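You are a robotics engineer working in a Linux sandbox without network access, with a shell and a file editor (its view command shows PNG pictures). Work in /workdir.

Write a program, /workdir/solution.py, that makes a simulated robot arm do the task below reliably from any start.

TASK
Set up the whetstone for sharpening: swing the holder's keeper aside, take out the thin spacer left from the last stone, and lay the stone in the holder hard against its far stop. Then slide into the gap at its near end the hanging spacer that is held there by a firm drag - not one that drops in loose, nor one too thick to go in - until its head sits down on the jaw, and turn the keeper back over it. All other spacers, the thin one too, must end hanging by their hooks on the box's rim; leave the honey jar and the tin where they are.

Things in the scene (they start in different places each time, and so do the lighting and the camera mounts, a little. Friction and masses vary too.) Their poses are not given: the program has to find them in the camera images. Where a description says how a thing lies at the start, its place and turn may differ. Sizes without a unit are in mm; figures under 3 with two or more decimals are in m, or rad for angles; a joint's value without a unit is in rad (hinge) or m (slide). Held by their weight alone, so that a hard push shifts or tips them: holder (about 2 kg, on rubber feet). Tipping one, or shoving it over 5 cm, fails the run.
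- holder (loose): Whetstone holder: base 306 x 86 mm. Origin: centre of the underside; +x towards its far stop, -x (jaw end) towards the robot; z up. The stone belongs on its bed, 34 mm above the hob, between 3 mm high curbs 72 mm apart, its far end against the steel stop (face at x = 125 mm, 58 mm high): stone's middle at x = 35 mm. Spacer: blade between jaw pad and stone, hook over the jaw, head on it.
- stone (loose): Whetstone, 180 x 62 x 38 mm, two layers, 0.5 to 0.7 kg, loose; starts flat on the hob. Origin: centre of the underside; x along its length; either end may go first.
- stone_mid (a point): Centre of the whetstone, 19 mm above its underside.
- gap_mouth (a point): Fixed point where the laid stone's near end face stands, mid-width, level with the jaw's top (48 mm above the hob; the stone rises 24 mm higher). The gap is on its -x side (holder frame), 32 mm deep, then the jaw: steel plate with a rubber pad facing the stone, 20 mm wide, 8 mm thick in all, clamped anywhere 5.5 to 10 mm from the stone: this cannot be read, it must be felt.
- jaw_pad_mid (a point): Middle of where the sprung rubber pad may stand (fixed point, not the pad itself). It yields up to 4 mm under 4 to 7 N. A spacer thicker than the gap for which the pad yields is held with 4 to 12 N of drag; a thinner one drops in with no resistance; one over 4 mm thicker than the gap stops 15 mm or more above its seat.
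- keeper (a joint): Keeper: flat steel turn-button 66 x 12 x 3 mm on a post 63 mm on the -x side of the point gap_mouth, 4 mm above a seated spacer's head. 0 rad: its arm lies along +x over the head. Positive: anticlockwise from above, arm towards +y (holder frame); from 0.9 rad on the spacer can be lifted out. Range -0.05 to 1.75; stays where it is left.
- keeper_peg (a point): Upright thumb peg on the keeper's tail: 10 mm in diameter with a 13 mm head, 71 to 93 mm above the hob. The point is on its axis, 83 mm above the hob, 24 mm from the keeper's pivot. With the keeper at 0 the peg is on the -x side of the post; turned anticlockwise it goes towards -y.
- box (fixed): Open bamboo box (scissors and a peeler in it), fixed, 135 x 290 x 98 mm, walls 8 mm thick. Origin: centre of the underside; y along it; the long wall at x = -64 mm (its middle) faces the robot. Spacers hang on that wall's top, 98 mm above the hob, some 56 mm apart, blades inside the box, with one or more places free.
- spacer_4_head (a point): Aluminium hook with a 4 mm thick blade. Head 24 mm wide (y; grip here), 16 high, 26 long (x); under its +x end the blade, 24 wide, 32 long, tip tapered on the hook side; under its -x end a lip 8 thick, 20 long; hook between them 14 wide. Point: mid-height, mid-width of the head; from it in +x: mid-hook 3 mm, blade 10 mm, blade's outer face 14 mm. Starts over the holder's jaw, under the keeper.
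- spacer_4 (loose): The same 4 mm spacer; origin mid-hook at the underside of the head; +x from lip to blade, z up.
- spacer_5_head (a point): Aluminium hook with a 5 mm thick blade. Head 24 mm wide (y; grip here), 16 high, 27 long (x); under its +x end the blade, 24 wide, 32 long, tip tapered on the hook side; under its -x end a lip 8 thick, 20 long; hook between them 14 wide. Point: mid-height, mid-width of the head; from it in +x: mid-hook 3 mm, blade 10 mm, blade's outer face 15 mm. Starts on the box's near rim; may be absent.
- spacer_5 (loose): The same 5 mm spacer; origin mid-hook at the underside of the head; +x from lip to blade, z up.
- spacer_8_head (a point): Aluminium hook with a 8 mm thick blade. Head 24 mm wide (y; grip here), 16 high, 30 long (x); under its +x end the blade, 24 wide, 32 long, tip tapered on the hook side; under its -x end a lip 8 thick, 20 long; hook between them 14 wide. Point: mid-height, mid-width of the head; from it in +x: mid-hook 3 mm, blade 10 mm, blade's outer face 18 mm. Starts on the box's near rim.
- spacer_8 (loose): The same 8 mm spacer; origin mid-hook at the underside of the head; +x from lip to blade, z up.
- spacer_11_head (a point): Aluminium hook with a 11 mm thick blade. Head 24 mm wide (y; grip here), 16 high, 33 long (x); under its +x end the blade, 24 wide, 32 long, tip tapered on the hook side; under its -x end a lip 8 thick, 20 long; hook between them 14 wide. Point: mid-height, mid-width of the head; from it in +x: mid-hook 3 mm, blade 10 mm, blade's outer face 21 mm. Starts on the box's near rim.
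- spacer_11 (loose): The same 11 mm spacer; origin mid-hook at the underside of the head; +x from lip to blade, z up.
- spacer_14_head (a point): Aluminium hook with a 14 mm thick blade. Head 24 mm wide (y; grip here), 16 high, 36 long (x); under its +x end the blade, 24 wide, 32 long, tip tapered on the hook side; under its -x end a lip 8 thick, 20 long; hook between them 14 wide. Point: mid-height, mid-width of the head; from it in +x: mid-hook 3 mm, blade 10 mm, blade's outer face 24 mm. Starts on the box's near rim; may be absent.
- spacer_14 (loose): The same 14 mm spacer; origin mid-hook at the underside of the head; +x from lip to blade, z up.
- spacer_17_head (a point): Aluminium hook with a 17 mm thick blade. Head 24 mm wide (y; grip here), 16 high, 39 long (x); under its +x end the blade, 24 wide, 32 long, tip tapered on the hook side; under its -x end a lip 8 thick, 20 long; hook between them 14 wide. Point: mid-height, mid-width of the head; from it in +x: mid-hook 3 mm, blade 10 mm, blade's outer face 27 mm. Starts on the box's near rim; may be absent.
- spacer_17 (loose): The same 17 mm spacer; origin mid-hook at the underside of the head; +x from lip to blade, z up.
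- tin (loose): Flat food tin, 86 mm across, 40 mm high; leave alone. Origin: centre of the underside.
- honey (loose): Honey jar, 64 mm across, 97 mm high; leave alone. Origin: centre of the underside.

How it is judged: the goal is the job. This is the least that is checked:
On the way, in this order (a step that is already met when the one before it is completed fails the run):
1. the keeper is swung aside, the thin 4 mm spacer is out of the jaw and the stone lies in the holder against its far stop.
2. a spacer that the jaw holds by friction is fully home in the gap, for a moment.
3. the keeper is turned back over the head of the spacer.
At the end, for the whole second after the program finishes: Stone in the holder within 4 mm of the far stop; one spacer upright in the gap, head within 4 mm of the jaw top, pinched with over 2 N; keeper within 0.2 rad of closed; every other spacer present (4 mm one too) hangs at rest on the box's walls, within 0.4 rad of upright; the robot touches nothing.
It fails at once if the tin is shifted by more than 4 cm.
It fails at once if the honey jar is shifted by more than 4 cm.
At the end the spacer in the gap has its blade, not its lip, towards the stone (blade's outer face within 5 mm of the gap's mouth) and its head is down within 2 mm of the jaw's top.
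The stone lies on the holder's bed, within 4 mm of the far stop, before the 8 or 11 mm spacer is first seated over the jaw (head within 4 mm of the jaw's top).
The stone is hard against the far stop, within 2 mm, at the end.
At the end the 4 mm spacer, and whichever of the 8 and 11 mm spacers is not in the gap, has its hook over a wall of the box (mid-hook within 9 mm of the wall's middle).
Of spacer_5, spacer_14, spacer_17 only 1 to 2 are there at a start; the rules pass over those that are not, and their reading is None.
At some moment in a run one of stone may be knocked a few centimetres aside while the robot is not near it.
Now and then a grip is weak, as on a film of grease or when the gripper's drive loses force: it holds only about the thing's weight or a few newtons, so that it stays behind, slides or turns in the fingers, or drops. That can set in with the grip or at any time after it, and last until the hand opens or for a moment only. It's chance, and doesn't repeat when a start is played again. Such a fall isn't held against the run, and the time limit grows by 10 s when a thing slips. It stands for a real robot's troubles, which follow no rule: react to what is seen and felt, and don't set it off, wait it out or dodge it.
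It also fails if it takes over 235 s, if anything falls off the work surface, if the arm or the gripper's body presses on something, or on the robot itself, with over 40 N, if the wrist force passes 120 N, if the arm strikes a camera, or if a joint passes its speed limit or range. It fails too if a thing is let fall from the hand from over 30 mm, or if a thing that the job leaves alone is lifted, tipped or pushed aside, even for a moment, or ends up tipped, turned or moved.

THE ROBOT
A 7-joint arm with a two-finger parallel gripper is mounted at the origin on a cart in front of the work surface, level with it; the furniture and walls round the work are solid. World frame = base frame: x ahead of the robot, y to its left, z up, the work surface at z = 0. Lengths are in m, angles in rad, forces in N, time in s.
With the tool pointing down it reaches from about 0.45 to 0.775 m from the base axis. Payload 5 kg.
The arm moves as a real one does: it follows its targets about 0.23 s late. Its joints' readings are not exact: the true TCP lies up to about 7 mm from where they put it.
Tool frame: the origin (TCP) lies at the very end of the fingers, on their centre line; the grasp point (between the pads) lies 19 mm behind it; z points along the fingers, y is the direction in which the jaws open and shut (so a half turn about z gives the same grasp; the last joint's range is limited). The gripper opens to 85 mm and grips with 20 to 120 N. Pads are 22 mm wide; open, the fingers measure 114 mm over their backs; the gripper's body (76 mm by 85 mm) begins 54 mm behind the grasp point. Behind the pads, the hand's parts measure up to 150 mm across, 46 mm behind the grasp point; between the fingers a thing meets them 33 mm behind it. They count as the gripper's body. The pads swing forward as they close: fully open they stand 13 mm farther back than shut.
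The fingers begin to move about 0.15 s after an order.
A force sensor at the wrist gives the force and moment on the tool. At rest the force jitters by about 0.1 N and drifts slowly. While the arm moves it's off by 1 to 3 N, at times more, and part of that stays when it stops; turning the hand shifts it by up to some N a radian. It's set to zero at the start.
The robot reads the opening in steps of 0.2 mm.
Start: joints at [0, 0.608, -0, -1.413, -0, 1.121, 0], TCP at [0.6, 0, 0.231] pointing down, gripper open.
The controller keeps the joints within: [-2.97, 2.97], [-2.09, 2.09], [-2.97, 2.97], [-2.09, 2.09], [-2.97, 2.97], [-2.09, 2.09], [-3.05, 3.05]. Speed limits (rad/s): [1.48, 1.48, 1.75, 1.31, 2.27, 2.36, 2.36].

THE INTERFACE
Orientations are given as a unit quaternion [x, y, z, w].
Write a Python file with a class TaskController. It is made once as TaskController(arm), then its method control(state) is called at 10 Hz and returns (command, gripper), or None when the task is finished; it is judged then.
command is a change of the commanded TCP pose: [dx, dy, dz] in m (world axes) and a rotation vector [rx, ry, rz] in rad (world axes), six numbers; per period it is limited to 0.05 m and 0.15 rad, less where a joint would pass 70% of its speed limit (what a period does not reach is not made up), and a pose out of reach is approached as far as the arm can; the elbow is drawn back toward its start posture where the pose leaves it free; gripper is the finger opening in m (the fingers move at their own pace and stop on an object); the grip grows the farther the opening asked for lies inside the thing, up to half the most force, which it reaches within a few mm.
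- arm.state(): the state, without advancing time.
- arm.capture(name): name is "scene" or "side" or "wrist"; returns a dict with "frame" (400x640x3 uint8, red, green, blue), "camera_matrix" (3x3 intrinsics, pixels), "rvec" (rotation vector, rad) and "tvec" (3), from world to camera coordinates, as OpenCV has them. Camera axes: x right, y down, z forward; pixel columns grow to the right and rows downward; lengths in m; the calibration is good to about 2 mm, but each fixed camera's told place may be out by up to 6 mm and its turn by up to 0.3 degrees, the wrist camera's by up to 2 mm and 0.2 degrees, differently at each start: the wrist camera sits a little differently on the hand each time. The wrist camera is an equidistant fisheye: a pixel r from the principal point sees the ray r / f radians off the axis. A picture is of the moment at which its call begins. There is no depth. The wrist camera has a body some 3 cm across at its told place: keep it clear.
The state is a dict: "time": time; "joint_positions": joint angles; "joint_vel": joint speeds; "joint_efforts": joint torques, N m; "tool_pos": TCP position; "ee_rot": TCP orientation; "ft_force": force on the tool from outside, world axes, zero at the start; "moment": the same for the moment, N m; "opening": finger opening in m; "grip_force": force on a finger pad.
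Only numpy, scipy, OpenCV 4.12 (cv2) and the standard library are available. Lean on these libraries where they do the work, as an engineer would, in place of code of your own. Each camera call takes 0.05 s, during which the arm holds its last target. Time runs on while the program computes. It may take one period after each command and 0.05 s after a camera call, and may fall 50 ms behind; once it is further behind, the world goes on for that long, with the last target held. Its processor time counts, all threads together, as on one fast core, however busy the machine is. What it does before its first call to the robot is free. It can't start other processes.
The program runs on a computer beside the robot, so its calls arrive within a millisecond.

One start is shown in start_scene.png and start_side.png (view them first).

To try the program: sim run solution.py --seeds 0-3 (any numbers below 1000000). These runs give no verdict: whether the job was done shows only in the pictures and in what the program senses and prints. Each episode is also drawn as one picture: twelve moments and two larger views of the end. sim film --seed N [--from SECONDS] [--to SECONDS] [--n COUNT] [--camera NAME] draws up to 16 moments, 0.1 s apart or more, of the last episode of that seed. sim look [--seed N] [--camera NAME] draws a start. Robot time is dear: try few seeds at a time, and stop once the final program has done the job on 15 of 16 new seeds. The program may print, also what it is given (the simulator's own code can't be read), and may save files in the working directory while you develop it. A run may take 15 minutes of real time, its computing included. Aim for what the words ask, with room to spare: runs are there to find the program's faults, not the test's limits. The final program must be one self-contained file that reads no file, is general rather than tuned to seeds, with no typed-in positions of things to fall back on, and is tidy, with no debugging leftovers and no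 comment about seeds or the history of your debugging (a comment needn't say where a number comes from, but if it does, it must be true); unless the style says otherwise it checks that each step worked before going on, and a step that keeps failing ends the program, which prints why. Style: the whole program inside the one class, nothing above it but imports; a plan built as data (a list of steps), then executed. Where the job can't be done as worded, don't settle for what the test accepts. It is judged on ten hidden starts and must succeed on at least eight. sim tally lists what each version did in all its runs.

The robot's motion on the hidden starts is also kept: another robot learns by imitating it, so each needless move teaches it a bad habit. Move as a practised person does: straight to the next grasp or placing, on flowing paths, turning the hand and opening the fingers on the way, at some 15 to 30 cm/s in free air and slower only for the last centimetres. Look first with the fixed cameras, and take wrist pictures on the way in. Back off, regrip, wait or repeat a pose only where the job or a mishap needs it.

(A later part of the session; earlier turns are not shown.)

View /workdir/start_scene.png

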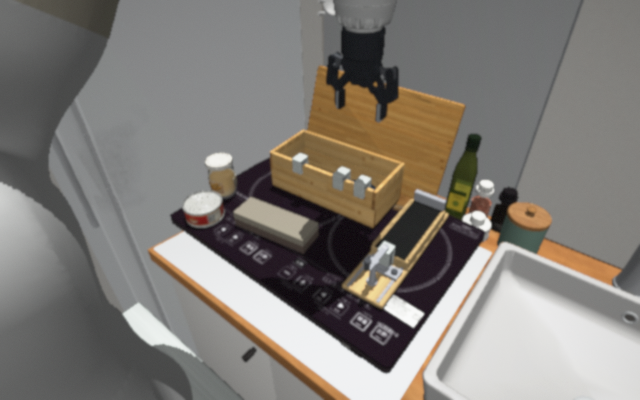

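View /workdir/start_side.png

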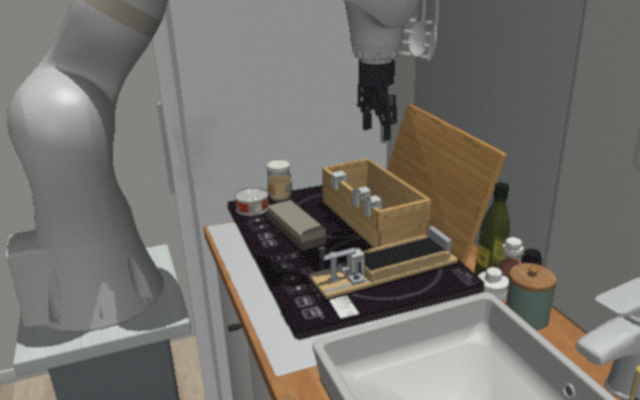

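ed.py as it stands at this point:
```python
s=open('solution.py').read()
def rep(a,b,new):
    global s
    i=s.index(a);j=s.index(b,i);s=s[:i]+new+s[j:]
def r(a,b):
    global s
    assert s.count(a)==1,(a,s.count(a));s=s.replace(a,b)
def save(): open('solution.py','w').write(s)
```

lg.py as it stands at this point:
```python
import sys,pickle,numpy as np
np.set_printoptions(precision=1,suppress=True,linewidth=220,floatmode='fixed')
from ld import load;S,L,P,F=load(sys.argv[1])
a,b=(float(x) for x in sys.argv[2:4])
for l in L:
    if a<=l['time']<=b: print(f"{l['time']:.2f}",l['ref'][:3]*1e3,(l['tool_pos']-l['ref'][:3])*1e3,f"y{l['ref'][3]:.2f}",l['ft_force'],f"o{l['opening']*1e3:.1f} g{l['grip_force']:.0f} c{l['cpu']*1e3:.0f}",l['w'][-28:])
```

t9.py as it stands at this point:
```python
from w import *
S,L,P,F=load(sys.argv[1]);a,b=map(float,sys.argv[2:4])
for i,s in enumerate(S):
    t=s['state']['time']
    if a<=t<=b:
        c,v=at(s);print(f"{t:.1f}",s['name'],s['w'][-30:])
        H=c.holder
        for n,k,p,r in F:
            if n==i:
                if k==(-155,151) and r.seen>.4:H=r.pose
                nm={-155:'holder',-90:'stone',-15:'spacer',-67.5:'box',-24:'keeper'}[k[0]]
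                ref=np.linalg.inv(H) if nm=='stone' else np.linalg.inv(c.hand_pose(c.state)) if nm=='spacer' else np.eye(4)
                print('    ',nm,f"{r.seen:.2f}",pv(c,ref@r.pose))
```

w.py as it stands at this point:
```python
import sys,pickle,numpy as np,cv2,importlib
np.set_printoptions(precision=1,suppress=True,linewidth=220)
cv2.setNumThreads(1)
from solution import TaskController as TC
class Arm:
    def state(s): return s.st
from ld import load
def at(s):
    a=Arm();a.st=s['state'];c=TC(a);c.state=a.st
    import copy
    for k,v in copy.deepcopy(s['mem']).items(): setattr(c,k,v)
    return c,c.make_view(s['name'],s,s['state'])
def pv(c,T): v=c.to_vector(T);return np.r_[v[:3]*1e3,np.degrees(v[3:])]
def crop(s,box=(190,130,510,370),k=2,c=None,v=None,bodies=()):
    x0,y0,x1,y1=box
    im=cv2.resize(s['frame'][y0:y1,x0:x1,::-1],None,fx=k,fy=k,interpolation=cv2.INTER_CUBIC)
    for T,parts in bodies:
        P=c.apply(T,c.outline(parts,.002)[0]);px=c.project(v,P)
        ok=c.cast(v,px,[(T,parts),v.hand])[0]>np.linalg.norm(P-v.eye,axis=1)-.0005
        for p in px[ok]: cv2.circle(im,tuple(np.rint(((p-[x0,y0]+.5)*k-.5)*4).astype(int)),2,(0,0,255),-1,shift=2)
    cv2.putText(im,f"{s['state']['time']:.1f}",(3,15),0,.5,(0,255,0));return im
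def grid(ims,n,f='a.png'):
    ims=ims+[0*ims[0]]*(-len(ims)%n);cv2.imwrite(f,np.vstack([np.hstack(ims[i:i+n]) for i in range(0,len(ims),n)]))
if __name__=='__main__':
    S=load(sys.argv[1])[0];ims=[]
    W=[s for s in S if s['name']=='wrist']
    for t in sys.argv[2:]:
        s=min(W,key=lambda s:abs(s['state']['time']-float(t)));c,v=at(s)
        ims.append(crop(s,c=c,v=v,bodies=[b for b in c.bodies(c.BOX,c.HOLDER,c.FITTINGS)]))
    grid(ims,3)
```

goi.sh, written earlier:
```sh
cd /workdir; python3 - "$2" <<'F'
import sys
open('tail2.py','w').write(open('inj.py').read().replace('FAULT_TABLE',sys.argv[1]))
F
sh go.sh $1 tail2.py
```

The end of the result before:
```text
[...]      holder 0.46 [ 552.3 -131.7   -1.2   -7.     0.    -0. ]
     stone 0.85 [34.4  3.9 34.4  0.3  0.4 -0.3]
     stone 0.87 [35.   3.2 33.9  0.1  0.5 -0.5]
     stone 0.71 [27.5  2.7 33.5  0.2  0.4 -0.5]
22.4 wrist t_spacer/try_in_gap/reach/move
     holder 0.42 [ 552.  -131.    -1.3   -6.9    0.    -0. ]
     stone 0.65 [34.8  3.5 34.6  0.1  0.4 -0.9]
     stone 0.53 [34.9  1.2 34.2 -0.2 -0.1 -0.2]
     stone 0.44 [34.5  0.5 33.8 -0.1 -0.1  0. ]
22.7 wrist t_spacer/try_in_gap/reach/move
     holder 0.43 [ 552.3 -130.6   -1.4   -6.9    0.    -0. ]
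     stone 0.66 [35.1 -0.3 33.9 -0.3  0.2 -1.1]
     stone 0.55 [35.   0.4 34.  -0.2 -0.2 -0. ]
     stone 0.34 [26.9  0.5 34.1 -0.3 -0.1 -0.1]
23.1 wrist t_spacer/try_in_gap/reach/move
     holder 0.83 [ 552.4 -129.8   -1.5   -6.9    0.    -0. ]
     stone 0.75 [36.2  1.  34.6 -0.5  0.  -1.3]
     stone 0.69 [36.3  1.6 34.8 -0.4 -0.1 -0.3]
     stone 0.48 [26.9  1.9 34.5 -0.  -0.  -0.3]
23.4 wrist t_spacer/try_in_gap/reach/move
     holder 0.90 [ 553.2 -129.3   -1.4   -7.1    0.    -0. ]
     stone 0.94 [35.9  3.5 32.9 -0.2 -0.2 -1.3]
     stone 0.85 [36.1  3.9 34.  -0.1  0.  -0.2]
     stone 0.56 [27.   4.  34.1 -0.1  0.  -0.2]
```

```bash
cd /workdir && python3 - <<'E'
from ed import *
r('''        guesses = [self.where(self.stone)] + [self.holder @ self.frame(self.STONE_X - back, 0, self.BED_Z)
                                              for back in (0, 0.008)]
''','''        x, y, _, yaw, _, _ = self.to_vector(self.stone.pose)
        guesses = [self.holder @ self.frame(x, y, self.BED_Z, yaw) for x, y, yaw in (
            (x, y, yaw), (self.STONE_X, 0, 0), (self.STONE_X - 0.008, 0, 0))]
''')
save()
E
sh goi.sh 100,101,103 "{'31349':[('shove',0,0,0,0)],'31673':[('shove',0,0,0,0),('8 mm',1,20,90,.02392)],'31488':[('8 mm',1,15,90,.02397)]}"
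```

```text
seed 100: ran (40.32 s, 0.17 s of it while the program computed)
  peaks (forces smoothed over 0.04 s; joint_speed as a share of its limit): {'wrist_N': 27.82, 'joint_speed': 0.45}
  printed:
    log 31349
    fix 0.8306 0.7553 0.8402
    stone 2.8429 1 [ 0.4673  0.0646  0.      1.3897 -0.      0.    ]
    keeper 1.2185 0.7241
    gap 8 0.1731 -0.0003 [-4.3186  1.382  20.7127]
    gap 11 6.2292 0.0003 [-3.7732  0.9332 23.2984]
    keeper 0.0302 0.8684
    end gap -0.9 [(4, 'box'), (11, 'holder'), (8, 'box'), (14, 'box')]
seed 101: stopped at 14.30 s: the force at the wrist passed 120 N (14.3 s, 0.52 s of it while the program computed)
  peaks (forces smoothed over 0.04 s; joint_speed as a share of its limit): {'wrist_N': 121.68, 'joint_speed': 0.54}
  printed:
    log 31673
    fix 0.8228 0.8275 0.8058
    stone 2.9666 1 [ 0.4252  0.0821  0.      1.7753 -0.      0.    ]
    keeper 1.237 0.7447
    slid 7.575 0.6118 0.9184 [-0.0086  0.0005  0.0004 -0.0006  0.4612 -0.0003]
    8.9 s, hang up the spacer from the jaw: the hand ran into something
    9.9 s, hang up the spacer from the jaw: the hand ran into something
seed 103: ran (45.13 s, 0.23 s of it while the program computed)
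  peaks (forces smoothed over 0.04 s; joint_speed as a share of its limit): {'wrist_N': 29.87, 'joint_speed': 0.39}
  printed:
    log 31488
    fix 0.879 0.8841 0.8573
    stone 2.8798 1 [ 0.4313  0.0918  0.      0.9459 -0.      0.    ]
    keeper 1.2545 0.5319
    slid 8.3833 0.7294 0.9222 [-0.001  -0.0001 -0.0025  0.0005  0.0139  0.    ]
    INJECT 21.8833 8 mm
      weak 22.1 8 mm spacer 1.0 0.024024
    23.7 s, fit a spacer: the 8 mm spacer meets nothing firm
    slid 24.6833 0.2262 0.9391 [-0.0029  0.0001 -0.0027 -0.      0.1185 -0.    ]
      weak 28.0 8 mm spacer 14.7 0.023562
    31.0 s, fit a spacer: the 8 mm spacer meets nothing firm
    slid 31.9833 0.2915 0.9624 [-0.0038  0.     -0.0024 -0.0002  0.1068 -0.    ]
    gap 8 3.4769 0.0003 [-2.4526  0.8558 19.5087]
    keeper 0.013 0.8251
    end gap 0.3 [(4, 'box'), (11, 'box'), (8, 'holder'), (14, 'box')]
seed 100 drawn, picture: /workdir/pics/film_98_100.png
seed 101 drawn, picture: /workdir/pics/film_98_101.png
seed 103 drawn, picture: /workdir/pics/film_98_103.png
3 run
```

```bash
cd /workdir && python3 lg.py 31488 29.5 31.2 | cut -c1-140; echo;  python3 lg.py 31488 34 41 | cut -c1-140; python3 t9.py 31488 33.3 41 | grep -v "box\|-[0-9][0-9]\.[0-9]  "; python3 t9.py 31673 7.4 7.7 | head -8;  python3 w.py 31488 31.9 33.2 34.0 35.5 36.6 41
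```

View /workdir/a.png

```text
29.53 [ 454.8 -187.5  105.8] [ 5.5  8.3 34.1] y0.09 [ 0.0 -0.8 -0.1] o23.6 g14 c0 spacer/try_in_gap/reach/move
29.63 [ 454.8 -187.3   96.6] [ 2.8  3.5 32.6] y0.09 [-0.3 -0.6 -1.1] o23.6 g14 c211 spacer/try_in_gap/reach/move
29.78 [ 455.5 -187.2   93.6] [-0.0  0.3 21.7] y0.09 [ 0.1 -0.5 -0.4] o23.6 g14 c0 try_in_gap/touch_stone/nudge
29.88 [ 456.2 -187.2   90.6] [-1.1 -0.3 17.0] y0.09 [-0.0 -0.2 -0.9] o23.6 g14 c0 try_in_gap/touch_stone/nudge
29.98 [ 456.9 -187.1   88.1] [-1.8 -0.4 12.9] y0.09 [-0.3 -0.4 -1.3] o23.6 g14 c0 try_in_gap/touch_stone/nudge
30.08 [ 457.6 -187.1   86.9] [-2.1 -0.3  9.0] y0.09 [-0.1  0.0 -1.4] o23.6 g14 c0 try_in_gap/touch_stone/nudge
30.18 [ 458.3 -187.0   86.3] [-2.3 -0.2  6.1] y0.09 [-0.2 -0.0 -1.4] o23.6 g14 c1 try_in_gap/touch_stone/nudge
30.28 [ 459.0 -186.9   85.9] [-2.3 -0.2  3.8] y0.09 [-0.2  0.0 -1.1] o23.6 g14 c0 try_in_gap/touch_stone/nudge
30.38 [ 459.7 -186.9   85.8] [-2.4 -0.2  2.2] y0.09 [-0.1 -0.1 -0.8] o23.6 g14 c0 try_in_gap/touch_stone/nudge
30.48 [ 460.4 -186.8   85.7] [-2.4 -0.2  1.2] y0.09 [ 0.1  0.1 -1.0] o23.6 g14 c0 try_in_gap/touch_stone/nudge
30.58 [ 461.1 -186.8   85.7] [-2.4 -0.2  0.6] y0.09 [-0.6  0.1 -0.7] o23.6 g14 c0 try_in_gap/touch_stone/nudge
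30.68 [ 461.8 -186.7   85.7] [-2.4 -0.2  0.3] y0.09 [-0.5  0.1 -0.7] o23.6 g14 c0 try_in_gap/touch_stone/nudge
30.78 [ 462.5 -186.6   85.6] [-2.4 -0.2  0.2] y0.09 [-0.5  0.2 -0.6] o23.6 g14 c0 try_in_gap/touch_stone/nudge
30.88 [ 463.2 -186.6   85.6] [-2.4 -0.2  0.1] y0.09 [-0.4  0.1 -0.6] o23.6 g14 c0 try_in_gap/touch_stone/nudge
30.98 [ 463.2 -186.6  101.5] [ -1.7  -0.1 -15.9] y0.09 [-0.7 -0.1 -0.6] o23.6 g14 c1 e/clear_away/hang/reach/move
31.08 [ 464.2 -184.5  118.2] [ -2.1  -2.1 -31.7] y0.09 [-0.4  0.1 -1.6] o23.6 g14 c0 e/clear_away/hang/reach/move
31.18 [ 467.4 -177.6  136.6] [ -4.7  -8.8 -45.7] y0.09 [-0.4  0.1 -2.1] o23.6 g14 c0 e/clear_away/hang/reach/move

34.08 [567.0  35.0 117.4] [ 0.6 -0.0  6.2] y0.05 [-0.1  0.3  0.2] o38.0 g0 c0 pacer/pick_spacer/reach/move
34.18 [566.9  35.0 109.3] [ 0.5 -0.0 16.3] y0.05 [-0.4  0.3  0.5] o38.0 g0 c0 pacer/pick_spacer/reach/move
34.28 [566.7  34.9 101.2] [ 0.8  0.2 22.5] y0.05 [0.4 0.6 0.3] o38.0 g0 c56 pacer/pick_spacer/reach/move
34.43 [566.7  34.9 101.2] [ 0.6  0.1 15.6] y0.05 [0.3 0.5 0.3] o38.0 g0 c0 acer/pick_spacer/reach/pause
34.53 [566.7  34.9 101.2] [0.4 0.1 9.8] y0.05 [ 0.2  0.3 -0.5] o38.0 g0 c0 acer/pick_spacer/reach/pause
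34.63 [566.7  34.9 101.2] [0.2 0.1 4.8] y0.05 [ 0.0  0.2 -0.3] o38.0 g0 c0 pacer/pick_spacer/grip/pause
34.73 [566.7  34.9 101.2] [0.0 0.1 1.7] y0.05 [-0.0  0.2 -0.6] o38.0 g0 c1 pacer/pick_spacer/grip/pause
34.83 [566.7  34.9 101.2] [0.0 0.0 0.6] y0.05 [ 0.1 -0.1 -0.3] o32.0 g0 c0 pacer/pick_spacer/grip/pause
34.93 [566.7  34.9 117.1] [  0.0   0.0 -15.5] y0.05 [-2.7  0.0 10.3] o22.9 g36 c0 spacer/try_in_gap/reach/move
35.03 [566.7  34.9 133.0] [ -0.0   0.0 -30.8] y0.05 [-0.1  0.2 -2.1] o22.9 g36 c0 spacer/try_in_gap/reach/move
35.13 [565.4  32.3 148.2] [  1.2   2.5 -41.7] y0.05 [-0.1 -0.3 -2.0] o22.9 g36 c69 spacer/try_in_gap/reach/move
35.28 [558.0  17.7 159.5] [  8.6  16.9 -41.1] y0.05 [ 0.2  0.3 -2.2] o22.9 g36 c2 spacer/try_in_gap/reach/move
35.38 [547.1  -4.3 160.0] [ 19.0  37.7 -29.9] y0.06 [ 0.8  0.5 -1.2] o22.9 g36 c0 spacer/try_in_gap/reach/move
35.48 [535.9 -27.0 160.0] [ 27.8  55.2 -17.8] y0.06 [ 1.2  1.4 -0.6] o22.9 g36 c106 spacer/try_in_gap/reach/move
35.63 [524.7 -49.6 160.0] [31.8 62.8 -5.2] y0.07 [ 1.1  1.8 -0.2] o22.9 g36 c0 spacer/try_in_gap/reach/move
35.73 [513.6 -72.1 159.9] [35.5 69.8 -1.4] y0.07 [0.8 0.8 0.9] o22.9 g36 c0 spacer/try_in_gap/reach/move
35.83 [501.9 -94.4 160.0] [37.8 72.4 -0.2] y0.08 [ 0.4  0.4 -0.8] o22.9 g36 c86 spacer/try_in_gap/reach/move
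35.98 [ 490.7 -116.9  160.0] [35.0 66.5  0.1] y0.08 [ 0.7  0.1 -1.5] o22.9 g36 c0 spacer/try_in_gap/reach/move
36.08 [ 479.4 -139.4  159.9] [36.8 70.2  0.1] y0.09 [ 0.5  1.6 -1.0] o22.9 g36 c0 spacer/try_in_gap/reach/move
36.18 [ 467.9 -161.1  159.8] [38.2 71.5  0.2] y0.09 [-0.4  0.7 -1.4] o22.9 g36 c161 spacer/try_in_gap/reach/move
36.33 [ 461.1 -174.6  151.9] [30.5 56.8  8.1] y0.09 [-0.4  0.3 -0.6] o22.9 g36 c0 spacer/try_in_gap/reach/move
36.43 [ 457.7 -181.3  137.8] [24.7 45.4 21.7] y0.09 [-0.2  1.0 -0.7] o22.9 g36 c0 spacer/try_in_gap/reach/move
36.53 [ 454.6 -186.9  124.7] [18.9 34.0 32.2] y0.09 [-0.4 -0.5  0.0] o22.9 g36 c245 spacer/try_in_gap/reach/move
36.68 [ 454.3 -187.6  115.2] [ 9.3 16.0 33.4] y0.09 [-0.0 -0.5 -0.5] o22.9 g36 c1 spacer/try_in_gap/reach/move
36.78 [ 454.3 -187.6  106.3] [ 5.1  8.5 33.4] y0.09 [-1.3 -0.1 -0.7] o22.9 g36 c0 spacer/try_in_gap/reach/move
36.88 [ 454.6 -187.2   97.5] [ 2.3  3.4 31.8] y0.09 [-0.4 -0.4 -1.5] o22.9 g36 c179 spacer/try_in_gap/reach/move
37.03 [ 455.3 -187.1   94.5] [-0.4  0.1 21.2] y0.09 [-0.4 -0.0 -1.1] o22.9 g36 c0 try_in_gap/touch_stone/nudge
37.13 [ 456.0 -187.1   91.5] [-1.4 -0.4 16.6] y0.09 [-0.3  0.3 -0.7] o22.9 g36 c1 try_in_gap/touch_stone/nudge
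37.23 [ 456.7 -187.0   89.0] [-1.9 -0.4 12.7] y0.09 [ 0.1  0.1 -0.9] o22.9 g36 c0 try_in_gap/touch_stone/nudge
37.33 [ 457.4 -186.9   87.8] [-2.2 -0.3  8.9] y0.09 [ 0.2  0.6 -1.4] o22.9 g36 c0 try_in_gap/touch_stone/nudge
37.43 [ 458.1 -186.9   87.2] [-2.3 -0.2  6.0] y0.09 [ 0.2  0.2 -1.2] o22.9 g36 c1 try_in_gap/touch_stone/nudge
37.53 [ 458.8 -186.8   86.8] [-2.3 -0.2  3.8] y0.09 [ 0.1  0.1 -1.0] o22.9 g36 c0 try_in_gap/touch_stone/nudge
37.63 [ 456.6 -187.0   83.8] [0.2 0.0 5.0] y0.09 [-3.8 -0.6  1.0] o22.9 g36 c0 /try_in_gap/slide_down/nudge
37.73 [ 456.5 -187.0   80.8] [0.7 0.1 6.8] y0.09 [-3.3 -0.2  1.1] o22.9 g36 c0 /try_in_gap/slide_down/nudge
37.83 [ 456.5 -187.0   77.8] [0.6 0.1 8.4] y0.09 [-2.1  0.1  0.5] o22.9 g36 c0 /try_in_gap/slide_down/nudge
37.93 [ 456.5 -187.0   74.8] [0.4 0.0 9.4] y0.09 [-0.6  0.3 -0.1] o22.9 g36 c0 /try_in_gap/slide_down/nudge
38.03 [ 456.5 -187.0   71.8] [0.3 0.0 9.8] y0.09 [ 0.1  0.2 -0.8] o22.9 g36 c2 /try_in_gap/slide_down/nudge
38.13 [ 456.5 -187.0   68.8] [ 0.1  0.0 10.0] y0.09 [ 0.1 -0.1 -1.0] o22.9 g36 c0 /try_in_gap/slide_down/nudge
38.23 [ 456.5 -187.0   65.8] [ 0.1  0.0 10.0] y0.09 [-0.3  0.5 -0.9] o22.9 g36 c0 /try_in_gap/slide_down/nudge
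38.33 [ 456.5 -187.0   62.8] [ 0.0 -0.0 10.1] y0.09 [-0.1  0.0 -0.9] o22.9 g36 c0 /try_in_gap/slide_down/nudge
38.43 [ 456.5 -187.0   59.8] [-0.0 -0.0 10.1] y0.09 [ 0.1  0.3 -0.8] o22.9 g36 c0 /try_in_gap/slide_down/nudge
38.53 [ 456.6 -187.0   56.8] [ 0.1 -0.0 10.2] y0.09 [1.5 0.1 4.9] o22.9 g36 c2 /try_in_gap/slide_down/nudge
38.63 [ 456.6 -187.0   55.2] [ 0.2 -0.1  8.9] y0.09 [1.8 0.2 2.6] o22.9 g36 c1 /try_in_gap/slide_down/nudge
38.73 [ 456.7 -187.0   54.4] [ 0.1 -0.1  6.8] y0.09 [2.0 0.2 2.6] o22.9 g36 c0 /try_in_gap/slide_down/nudge
38.83 [ 456.7 -187.0   53.9] [ 0.1 -0.1  4.7] y0.09 [1.7 0.3 2.6] o22.9 g36 c0 /try_in_gap/slide_down/nudge
38.93 [ 456.8 -187.0   53.4] [ 0.1 -0.1  3.2] y0.09 [1.7 0.2 2.3] o22.9 g36 c0 /try_in_gap/slide_down/nudge
39.03 [ 456.9 -187.0   52.9] [ 0.0 -0.1  2.4] y0.09 [1.7 0.2 2.3] o22.9 g36 c0 /try_in_gap/slide_down/nudge
39.13 [ 456.9 -187.0   52.4] [ 0.0 -0.1  2.0] y0.09 [1.2 0.1 2.8] o22.9 g36 c0 /try_in_gap/slide_down/nudge
39.23 [ 456.9 -187.0   51.9] [ 0.0 -0.1  1.9] y0.09 [0.9 0.0 2.9] o22.9 g36 c0 /try_in_gap/slide_down/nudge
39.33 [ 457.0 -187.0   51.4] [ 0.0 -0.1  1.8] y0.09 [0.8 0.0 2.9] o22.9 g36 c0 /try_in_gap/slide_down/nudge
39.43 [ 457.0 -187.0   50.9] [ 0.0 -0.1  1.8] y0.09 [ 0.4 -0.1  3.3] o22.9 g36 c0 /try_in_gap/slide_down/nudge
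39.53 [ 457.0 -187.0   50.4] [ 0.1 -0.1  1.8] y0.09 [ 0.8 -0.1  2.8] o22.9 g36 c0 /try_in_gap/slide_down/nudge
39.63 [ 457.0 -187.0   52.1] [ 0.1 -0.1 -0.3] y0.09 [-2.7  1.0 18.6] o22.9 g38 c0 in_gap/release/release/pause
39.73 [ 457.0 -187.0   52.1] [ 0.2 -0.1 -0.4] y0.09 [-4.2  1.4 24.3] o22.9 g39 c1 in_gap/release/release/pause
39.83 [ 457.0 -187.0   62.1] [  0.1  -0.1 -10.4] y0.09 [ 0.0  0.3 -0.2] o29.0 g0 c0 _in_gap/release/release/move
39.93 [ 457.0 -187.0   72.1] [ -0.0   0.0 -19.8] y0.09 [ 0.2  0.3 -0.5] o37.9 g0 c0 _in_gap/release/release/move
40.03 [ 457.0 -187.0   87.0] [ -0.1   0.0 -31.8] y0.09 [ 0.2  0.5 -1.0] o38.0 g0 c48 turn_keeper/reach/move
40.18 [ 454.7 -187.8  103.3] [  2.3   0.9 -40.2] y0.11 [ 0.1 -0.2 -0.7] o38.0 g0 c0 turn_keeper/reach/move
40.28 [ 448.0 -190.4  112.0] [  9.0   3.4 -39.8] y0.19 [-0.5  0.1 -1.7] o38.0 g0 c44 turn_keeper/reach/move
40.43 [ 439.4 -193.6  112.0] [ 16.6   6.2 -24.0] y0.28 [ 0.7  0.1 -0.7] o38.0 g0 c0 turn_keeper/reach/move
40.53 [ 430.9 -196.9  111.9] [ 22.6   8.5 -13.9] y0.37 [0.8 0.2 0.4] o38.0 g0 c0 turn_keeper/reach/move
40.63 [ 422.3 -200.1  112.1] [26.4  9.9 -6.3] y0.47 [0.9 0.3 0.7] o38.0 g0 c47 turn_keeper/reach/move
40.78 [ 413.7 -203.4  112.1] [25.6  9.5 -1.0] y0.56 [0.4 0.0 0.5] o38.0 g0 c0 turn_keeper/reach/move
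40.88 [ 405.1 -206.6  112.1] [27.1 10.1 -0.3] y0.65 [0.1 1.1 0.3] o38.0 g0 c0 turn_keeper/reach/move
40.98 [ 399.9 -209.0  105.3] [24.6  9.5  6.7] y0.72 [0.7 0.7 0.1] o38.0 g0 c45 turn_keeper/reach/move
33.8 wrist away/hang/release/release/move
     spacer 0.98 [ -3.4  -0.3 -12.    0.5   6.8   0.1]
33.9 wrist _spacer/pick_spacer/reach/move
34.3 wrist _spacer/pick_spacer/reach/move
35.1 wrist t_spacer/try_in_gap/reach/move
     holder 0.75 [ 527.1 -182.7   -1.9    5.1    0.    -0. ]
     stone 0.92 [36.   3.3 33.   0.3 -0.1 -0.3]
     stone 0.94 [35.3  3.4 33.1  0.1  0.  -0.3]
     stone 0.72 [29.7  3.3 33.   0.2  0.  -0.3]
35.5 wrist t_spacer/try_in_gap/reach/move
     spacer 0.89 [ 0.4 -0.3 -4.7  0.  -0.  -0. ]
     holder 0.84 [ 526.9 -183.4   -2.1    5.4    0.    -0. ]
     stone 0.88 [35.9  4.7 33.8  0.1 -0.1 -0.2]
     stone 0.95 [35.3  3.9 33.1  0.   0.1 -0.3]
     stone 0.77 [30.9  3.8 33.1  0.1  0.  -0.4]
35.8 wrist t_spacer/try_in_gap/reach/move
     spacer 0.92 [ 0.3 -0.3 -4.7  0.  -0.  -0. ]
     holder 0.78 [ 527.  -182.9   -2.1    5.5    0.    -0. ]
     stone 0.76 [34.1  5.  33.9 -0.  -0.   0.1]
     stone 0.78 [34.   4.4 33.3 -0.1  0.  -0.1]
     stone 0.81 [32.9  4.3 33.2 -0.2  0.2 -0.2]
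36.2 wrist t_spacer/try_in_gap/reach/move
     spacer 0.95 [ 0.4 -0.3 -4.7  0.  -0.  -0. ]
     holder 0.91 [ 526.9 -182.2   -2.2    5.3    0.    -0. ]
     stone 0.82 [34.   4.9 33.9 -0.   0.1  0.2]
     stone 0.80 [34.1  4.6 33.6 -0.   0.1 -0. ]
     stone 0.73 [25.1  4.5 33.4  0.   0.  -0. ]
36.5 wrist t_spacer/try_in_gap/reach/move
     spacer 0.70 [ 0.3 -0.1 -4.7  0.  -0.  -0. ]
     spacer 0.68 [-0.4 -0.3 -6.2  0.   0.   0. ]
     spacer 0.73 [-1.4 -0.1 -7.7  0.   0.2  0. ]
     spacer 0.29 [-5.4  0.2 -6.9  0.  23.8  0. ]
     spacer 0.67 [-0.9 -0.4 -7.1  0.  -0.1  0. ]
     holder 1.00 [ 527.4 -181.3   -1.3    5.1    0.    -0. ]
     stone 0.95 [33.8  4.6 32.6  0.2  0.   0.2]
     stone 0.47 [34.5  4.2 34.1  0.  -0.1 -0.3]
     stone 0.40 [26.3  2.5 34.   0.   0.1 -0.1]
36.9 wrist t_spacer/try_in_gap/reach/move
     spacer 0.63 [ 0.3 -0.5 -4.7  0.   0.  -0. ]
     spacer 0.68 [-0.6 -0.5 -6.5  0.   0.1  0. ]
     spacer 0.52 [-1.2 -0.6 -3.2  0.   5.4  0. ]
     spacer 0.19 [-5.   0.  -6.7  0.  22.5  0. ]
     spacer 0.68 [-0.6 -0.5 -6.6  0.   0.1  0. ]
     holder 1.00 [ 527.3 -181.1   -1.1    5.     0.    -0. ]
     stone 0.90 [34.2  4.8 32.8  0.2 -0.1  0.1]
     stone 0.74 [34.7  4.4 34.1  0.1 -0.  -0.2]
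     stone 0.57 [27.   4.4 34.   0.1 -0.  -0.2]
40.0 wrist ry_in_gap/release/release/move
     spacer 0.82 [ 0.6 -0.6 -8.8  0.1 -0.  -0. ]
40.3 wrist turn_keeper/reach/move
     holder 0.97 [ 527.7 -181.    -1.2    5.     0.    -0. ]
40.6 wrist turn_keeper/reach/move
     holder 0.97 [ 527.5 -181.    -1.     5.     0.    -0. ]
41.0 wrist turn_keeper/reach/move
     holder 0.99 [ 527.9 -181.1   -0.9    5.1    0.    -0. ]
7.6 wrist clear_away/hang/reach/move
     spacer 0.61 [ 3.2  0.7 -4.6 -0.   0.  -0. ]
     spacer 0.74 [ 1.3  0.4 -6.6  0.   2.9  0. ]
     spacer 0.76 [ 0.8  0.8 -7.2  0.   3.1  0. ]
     spacer 0.78 [-5.7  0.5 -4.1 -0.  26.3 -0. ]
     spacer 0.92 [-5.7  0.5 -4.1 -0.  26.4 -0. ]
     box 0.91 [626.9 135.8  -1.   -0.9   0.    0. ]
     spacer 0.87 [ 63.9  97.8 -62.7  -2.   -0.    0. ]
```

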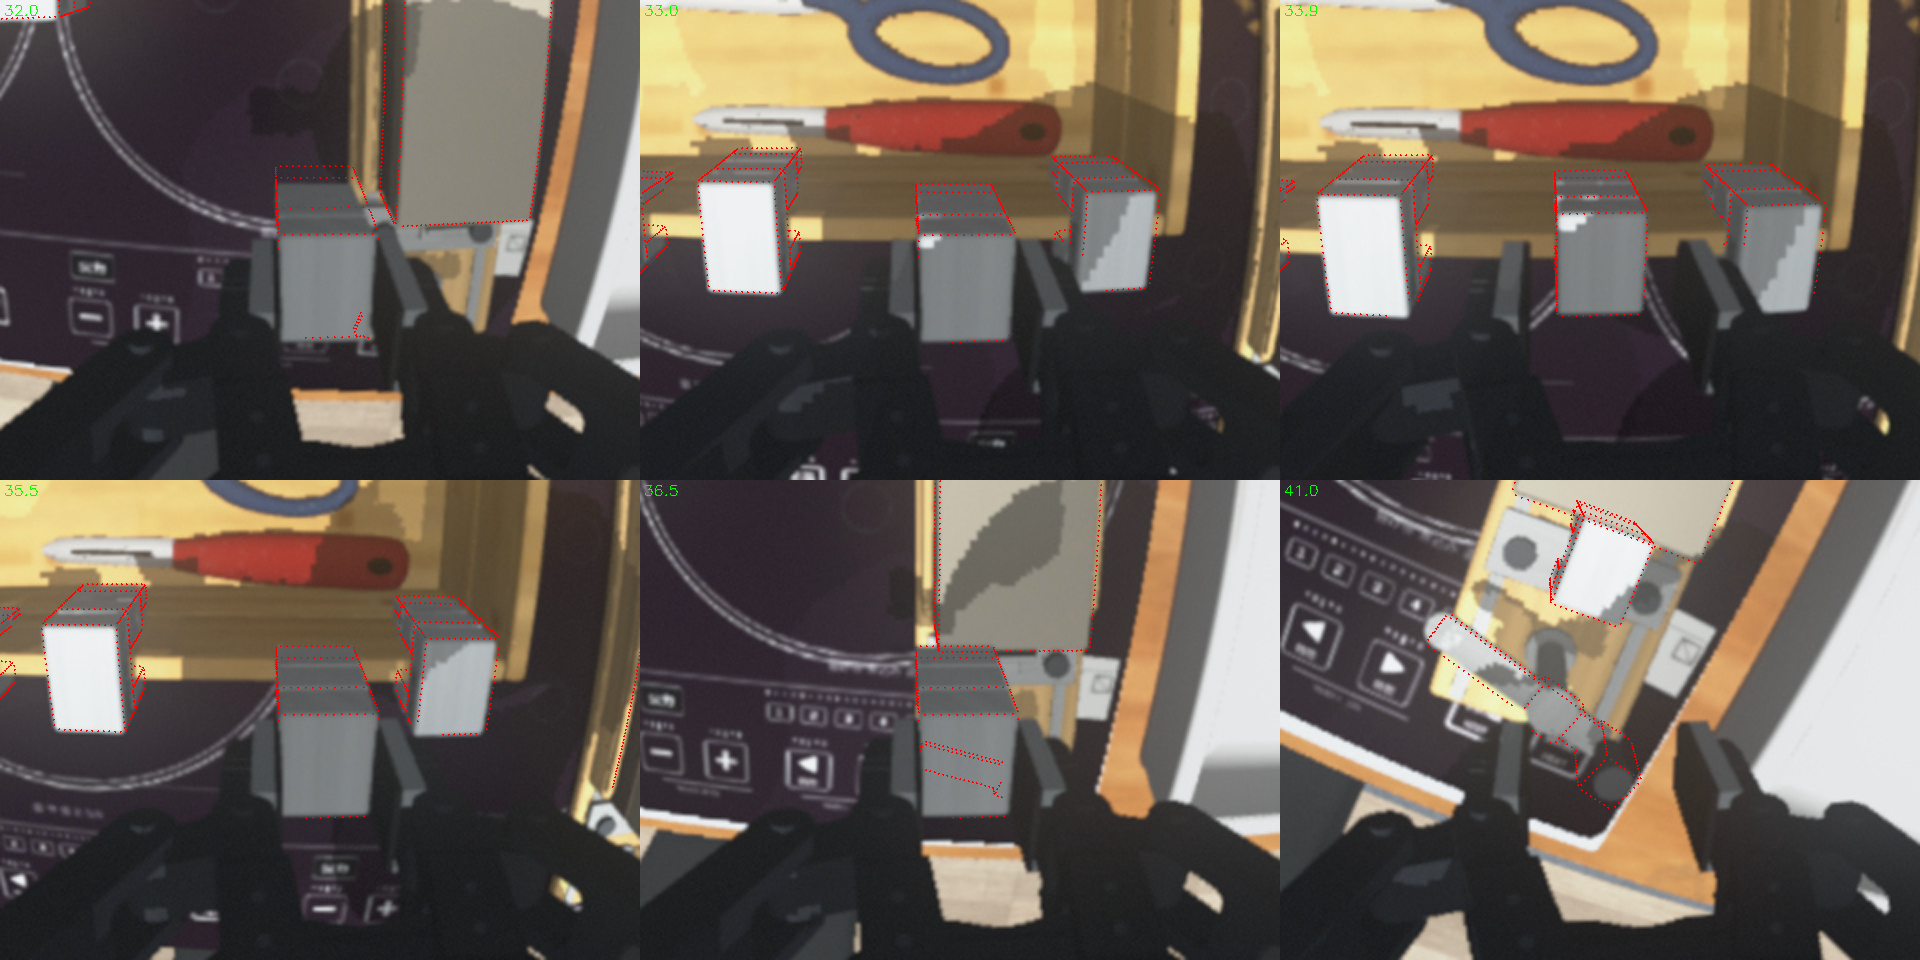

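```bash
cd /workdir && python3 lg.py 31349 23.3 26.5 | cut -c1-140; python3 t9.py 31349 22.5 30 | grep -v "box\|-[0-9][0-9]\.[0-9]  "
```

```text
23.32 [ 480.2 -121.7  107.0] [ 4.0  8.9 33.3] y-0.12 [ 0.2 -0.6 -0.7] o22.9 g36 c0 spacer/try_in_gap/reach/move
23.42 [ 481.0 -121.1   97.7] [ 1.3  3.4 32.1] y-0.12 [-0.3 -0.3 -0.1] o22.9 g36 c181 spacer/try_in_gap/reach/move
23.57 [ 481.7 -121.2   94.7] [-0.9  0.1 21.6] y-0.12 [-0.3 -0.0 -0.6] o22.9 g36 c2 try_in_gap/touch_stone/nudge
23.67 [ 482.4 -121.3   91.7] [-1.7 -0.3 17.0] y-0.12 [ 0.3 -0.6 -1.1] o22.9 g36 c0 try_in_gap/touch_stone/nudge
23.77 [ 483.1 -121.3   89.2] [-2.1 -0.1 12.9] y-0.12 [ 0.4  0.1 -0.7] o22.9 g36 c0 try_in_gap/touch_stone/nudge
23.87 [ 483.8 -121.4   88.0] [-2.3  0.1  9.0] y-0.12 [ 0.2  0.5 -1.2] o22.9 g36 c0 try_in_gap/touch_stone/nudge
23.97 [ 484.5 -121.5   87.4] [-2.3  0.2  6.1] y-0.12 [ 0.2  0.4 -1.1] o22.9 g36 c1 try_in_gap/touch_stone/nudge
24.07 [ 485.2 -121.6   87.0] [-2.4  0.3  3.8] y-0.12 [ 0.2  0.2 -1.0] o22.9 g36 c0 try_in_gap/touch_stone/nudge
24.17 [ 485.9 -121.7   86.9] [-2.4  0.3  2.2] y-0.12 [-0.0 -0.1 -0.8] o22.9 g36 c1 try_in_gap/touch_stone/nudge
24.27 [ 486.6 -121.8   86.8] [-2.4  0.3  1.2] y-0.12 [-0.0  0.0 -0.6] o22.9 g36 c0 try_in_gap/touch_stone/nudge
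24.37 [ 484.4 -121.5   83.8] [ 0.3 -0.0  3.6] y-0.12 [-4.5  0.3  1.7] o22.9 g36 c3 /try_in_gap/slide_down/nudge
24.47 [ 484.2 -121.5   80.8] [ 0.6 -0.1  6.0] y-0.12 [-6.7  0.8  3.1] o22.9 g36 c3 /try_in_gap/slide_down/nudge
24.57 [ 484.0 -121.5   77.8] [ 0.6 -0.1  8.0] y-0.12 [-4.6  0.7  1.8] o22.9 g36 c1 /try_in_gap/slide_down/nudge
24.67 [ 483.9 -121.5   74.8] [ 0.5 -0.1  9.3] y-0.12 [-2.3  0.4  0.6] o22.9 g36 c0 /try_in_gap/slide_down/nudge
24.77 [ 483.9 -121.5   71.8] [ 0.4 -0.1  9.8] y-0.12 [ 0.2  0.2 -0.2] o22.9 g36 c0 /try_in_gap/slide_down/nudge
24.87 [ 484.0 -121.5   68.8] [ 0.3 -0.0 10.0] y-0.12 [ 0.2  0.2 -0.7] o22.9 g36 c0 /try_in_gap/slide_down/nudge
24.97 [ 484.0 -121.5   65.8] [ 0.1 -0.0 10.0] y-0.12 [ 0.3  0.1 -0.3] o22.9 g36 c0 /try_in_gap/slide_down/nudge
25.07 [ 484.0 -121.5   62.8] [ 0.0 -0.0 10.1] y-0.12 [ 0.1 -0.1 -0.6] o22.9 g36 c0 /try_in_gap/slide_down/nudge
25.17 [ 483.9 -121.5   59.8] [ 0.0 -0.0 10.1] y-0.12 [-0.0  0.2 -0.3] o22.9 g36 c0 /try_in_gap/slide_down/nudge
25.27 [ 483.9 -121.5   56.8] [ 0.0 -0.0 10.1] y-0.12 [ 0.0  0.1 -0.6] o22.9 g36 c0 /try_in_gap/slide_down/nudge
25.37 [ 483.9 -121.5   55.3] [ 0.0 -0.0  8.6] y-0.12 [-0.0  0.2 -0.9] o22.9 g36 c0 /try_in_gap/slide_down/nudge
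25.47 [ 483.9 -121.4   54.5] [ 0.0 -0.0  6.5] y-0.12 [ 0.1  0.2 -0.7] o22.9 g36 c0 /try_in_gap/slide_down/nudge
25.57 [ 483.9 -121.4   54.0] [-0.0 -0.0  4.4] y-0.12 [ 0.2  0.2 -0.6] o22.9 g36 c3 /try_in_gap/slide_down/nudge
25.67 [ 483.9 -121.4   53.5] [-0.0  0.0  3.0] y-0.12 [ 0.1  0.3 -0.6] o22.9 g36 c0 /try_in_gap/slide_down/nudge
25.77 [ 483.9 -121.4   53.0] [-0.0  0.0  2.2] y-0.12 [ 0.1 -0.0 -0.7] o22.9 g36 c0 /try_in_gap/slide_down/nudge
25.87 [ 483.9 -121.4   52.5] [-0.0 -0.0  1.9] y-0.12 [ 0.1  0.2 -0.6] o22.9 g36 c0 /try_in_gap/slide_down/nudge
25.97 [ 483.9 -121.4   52.0] [-0.0  0.0  1.8] y-0.12 [ 0.2  0.0 -0.5] o22.9 g36 c0 /try_in_gap/slide_down/nudge
26.07 [ 483.9 -121.5   51.5] [-0.0  0.0  1.7] y-0.12 [ 0.3  0.2 -0.5] o22.9 g36 c1 /try_in_gap/slide_down/nudge
26.17 [ 483.9 -121.4   51.0] [-0.0  0.0  1.7] y-0.12 [ 0.1  0.1 -0.5] o22.9 g36 c0 /try_in_gap/slide_down/nudge
26.27 [ 483.9 -121.4   50.5] [0.0 0.0 1.7] y-0.12 [ 0.1  0.1 -0.4] o22.9 g36 c0 /try_in_gap/slide_down/nudge
26.37 [ 483.9 -121.4   50.0] [0.0 0.0 1.7] y-0.12 [-0.6  0.3  4.1] o22.9 g37 c0 /try_in_gap/slide_down/nudge
26.47 [ 483.9 -121.4   67.6] [  0.1  -0.0 -16.2] y-0.12 [-4.2  1.2 19.9] o22.9 g38 c3 r/clear_away/hang/reach/move
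22.7 wrist t_spacer/try_in_gap/reach/move
     spacer 1.00 [-0.1  0.7 -4.7 -0.   0.  -0. ]
     holder 0.42 [ 551.9 -130.3   -0.4   -6.8    0.    -0. ]
     stone 0.63 [35.5 -0.4 33.  -0.2 -0.1 -0.2]
     stone 0.53 [35.5  0.2 33.3 -0.3 -0.1 -0.1]
     stone 0.33 [27.9  0.7 33.9 -0.3 -0.2 -0.1]
23.1 wrist t_spacer/try_in_gap/reach/move
     spacer 0.76 [-0.   0.7 -4.7  0.   0.   0. ]
     spacer 0.72 [-0.5  0.6 -5.2 -0.   0.3 -0. ]
     spacer 0.67 [-1.7  0.8 -6.   0.   2.1  0. ]
     spacer 0.31 [-5.3  1.  -6.2  0.  22.7  0. ]
     spacer 0.78 [-0.3  0.7 -5.1  0.   0.2  0. ]
     holder 0.84 [ 552.  -129.7   -0.4   -6.9    0.    -0. ]
     stone 0.63 [36.9  1.8 34.3 -0.3 -0.1 -0.2]
     stone 0.87 [36.9  1.9 34.4 -0.3 -0.1 -0.3]
     stone 0.61 [27.   1.8 34.5 -0.1 -0.1 -0.3]
23.4 wrist t_spacer/try_in_gap/reach/move
     spacer 0.67 [-0.1  0.7 -4.7  0.   0.   0. ]
     spacer 0.67 [-0.6  0.7 -5.4 -0.   0.3 -0. ]
     spacer 0.61 [-0.9  0.8 -2.9  0.   3.7  0. ]
     spacer 0.24 [-5.3  1.  -6.1  0.  22.7  0. ]
     spacer 0.70 [-0.5  0.7 -5.3 -0.   0.2 -0. ]
     holder 0.80 [ 552.7 -129.3   -0.9   -7.1    0.    -0. ]
     stone 0.95 [36.4  4.2 32.4 -0.1 -0.2  0. ]
     stone 0.84 [36.7  3.8 33.9 -0.1  0.  -0.2]
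     stone 0.56 [27.   3.8 34.1 -0.   0.  -0.2]
26.8 wrist cer/clear_away/hang/reach/move
27.1 wrist cer/clear_away/hang/reach/move
     spacer 0.68 [ 0.1  0.7 -4.6 -0.  -0.   0. ]
     spacer 0.68 [-0.9  0.7 -7.1 -0.  -1.   0. ]
     spacer 0.55 [-5.9  0.4 -2.7 -0.  17.5 -0. ]
     spacer 0.11 [-6.2  0.6 -3.5 -0.  22.7 -0. ]
     spacer 0.72 [-0.9  0.7 -7.2 -0.  -1.   0. ]
27.5 wrist cer/clear_away/hang/reach/move
     spacer 0.77 [-0.   0.9 -4.7  0.  -0.  -0. ]
     spacer 0.73 [-0.2  0.9 -5.   0.  -0.2 -0. ]
     spacer 0.66 [-1.5  0.9 -5.8  0.   2.   0. ]
     spacer 0.34 [-4.5  1.2 -5.5  0.  21.9  0. ]
     spacer 0.77 [-0.2  0.9 -5.   0.  -0.  -0. ]
27.8 wrist cer/clear_away/hang/reach/move
     spacer 0.98 [-0.1  0.7 -4.7 -0.   0.  -0. ]
28.2 wrist cer/clear_away/hang/reach/move
     spacer 0.98 [ 0.   0.7 -4.6  0.  -0.  -0. ]
28.5 wrist cer/clear_away/hang/reach/move
     spacer 0.97 [-0.   0.6 -4.6  0.   0.   0. ]
29.3 wrist away/hang/release/release/move
     spacer 0.98 [-0.4  0.7 -9.6  0.2  0.1  0. ]
29.5 wrist _spacer/pick_spacer/reach/move
     spacer 0.90 [ -1.7 -47.1 -23.    0.2  -0.   -0. ]
29.9 wrist _spacer/pick_spacer/reach/move
```

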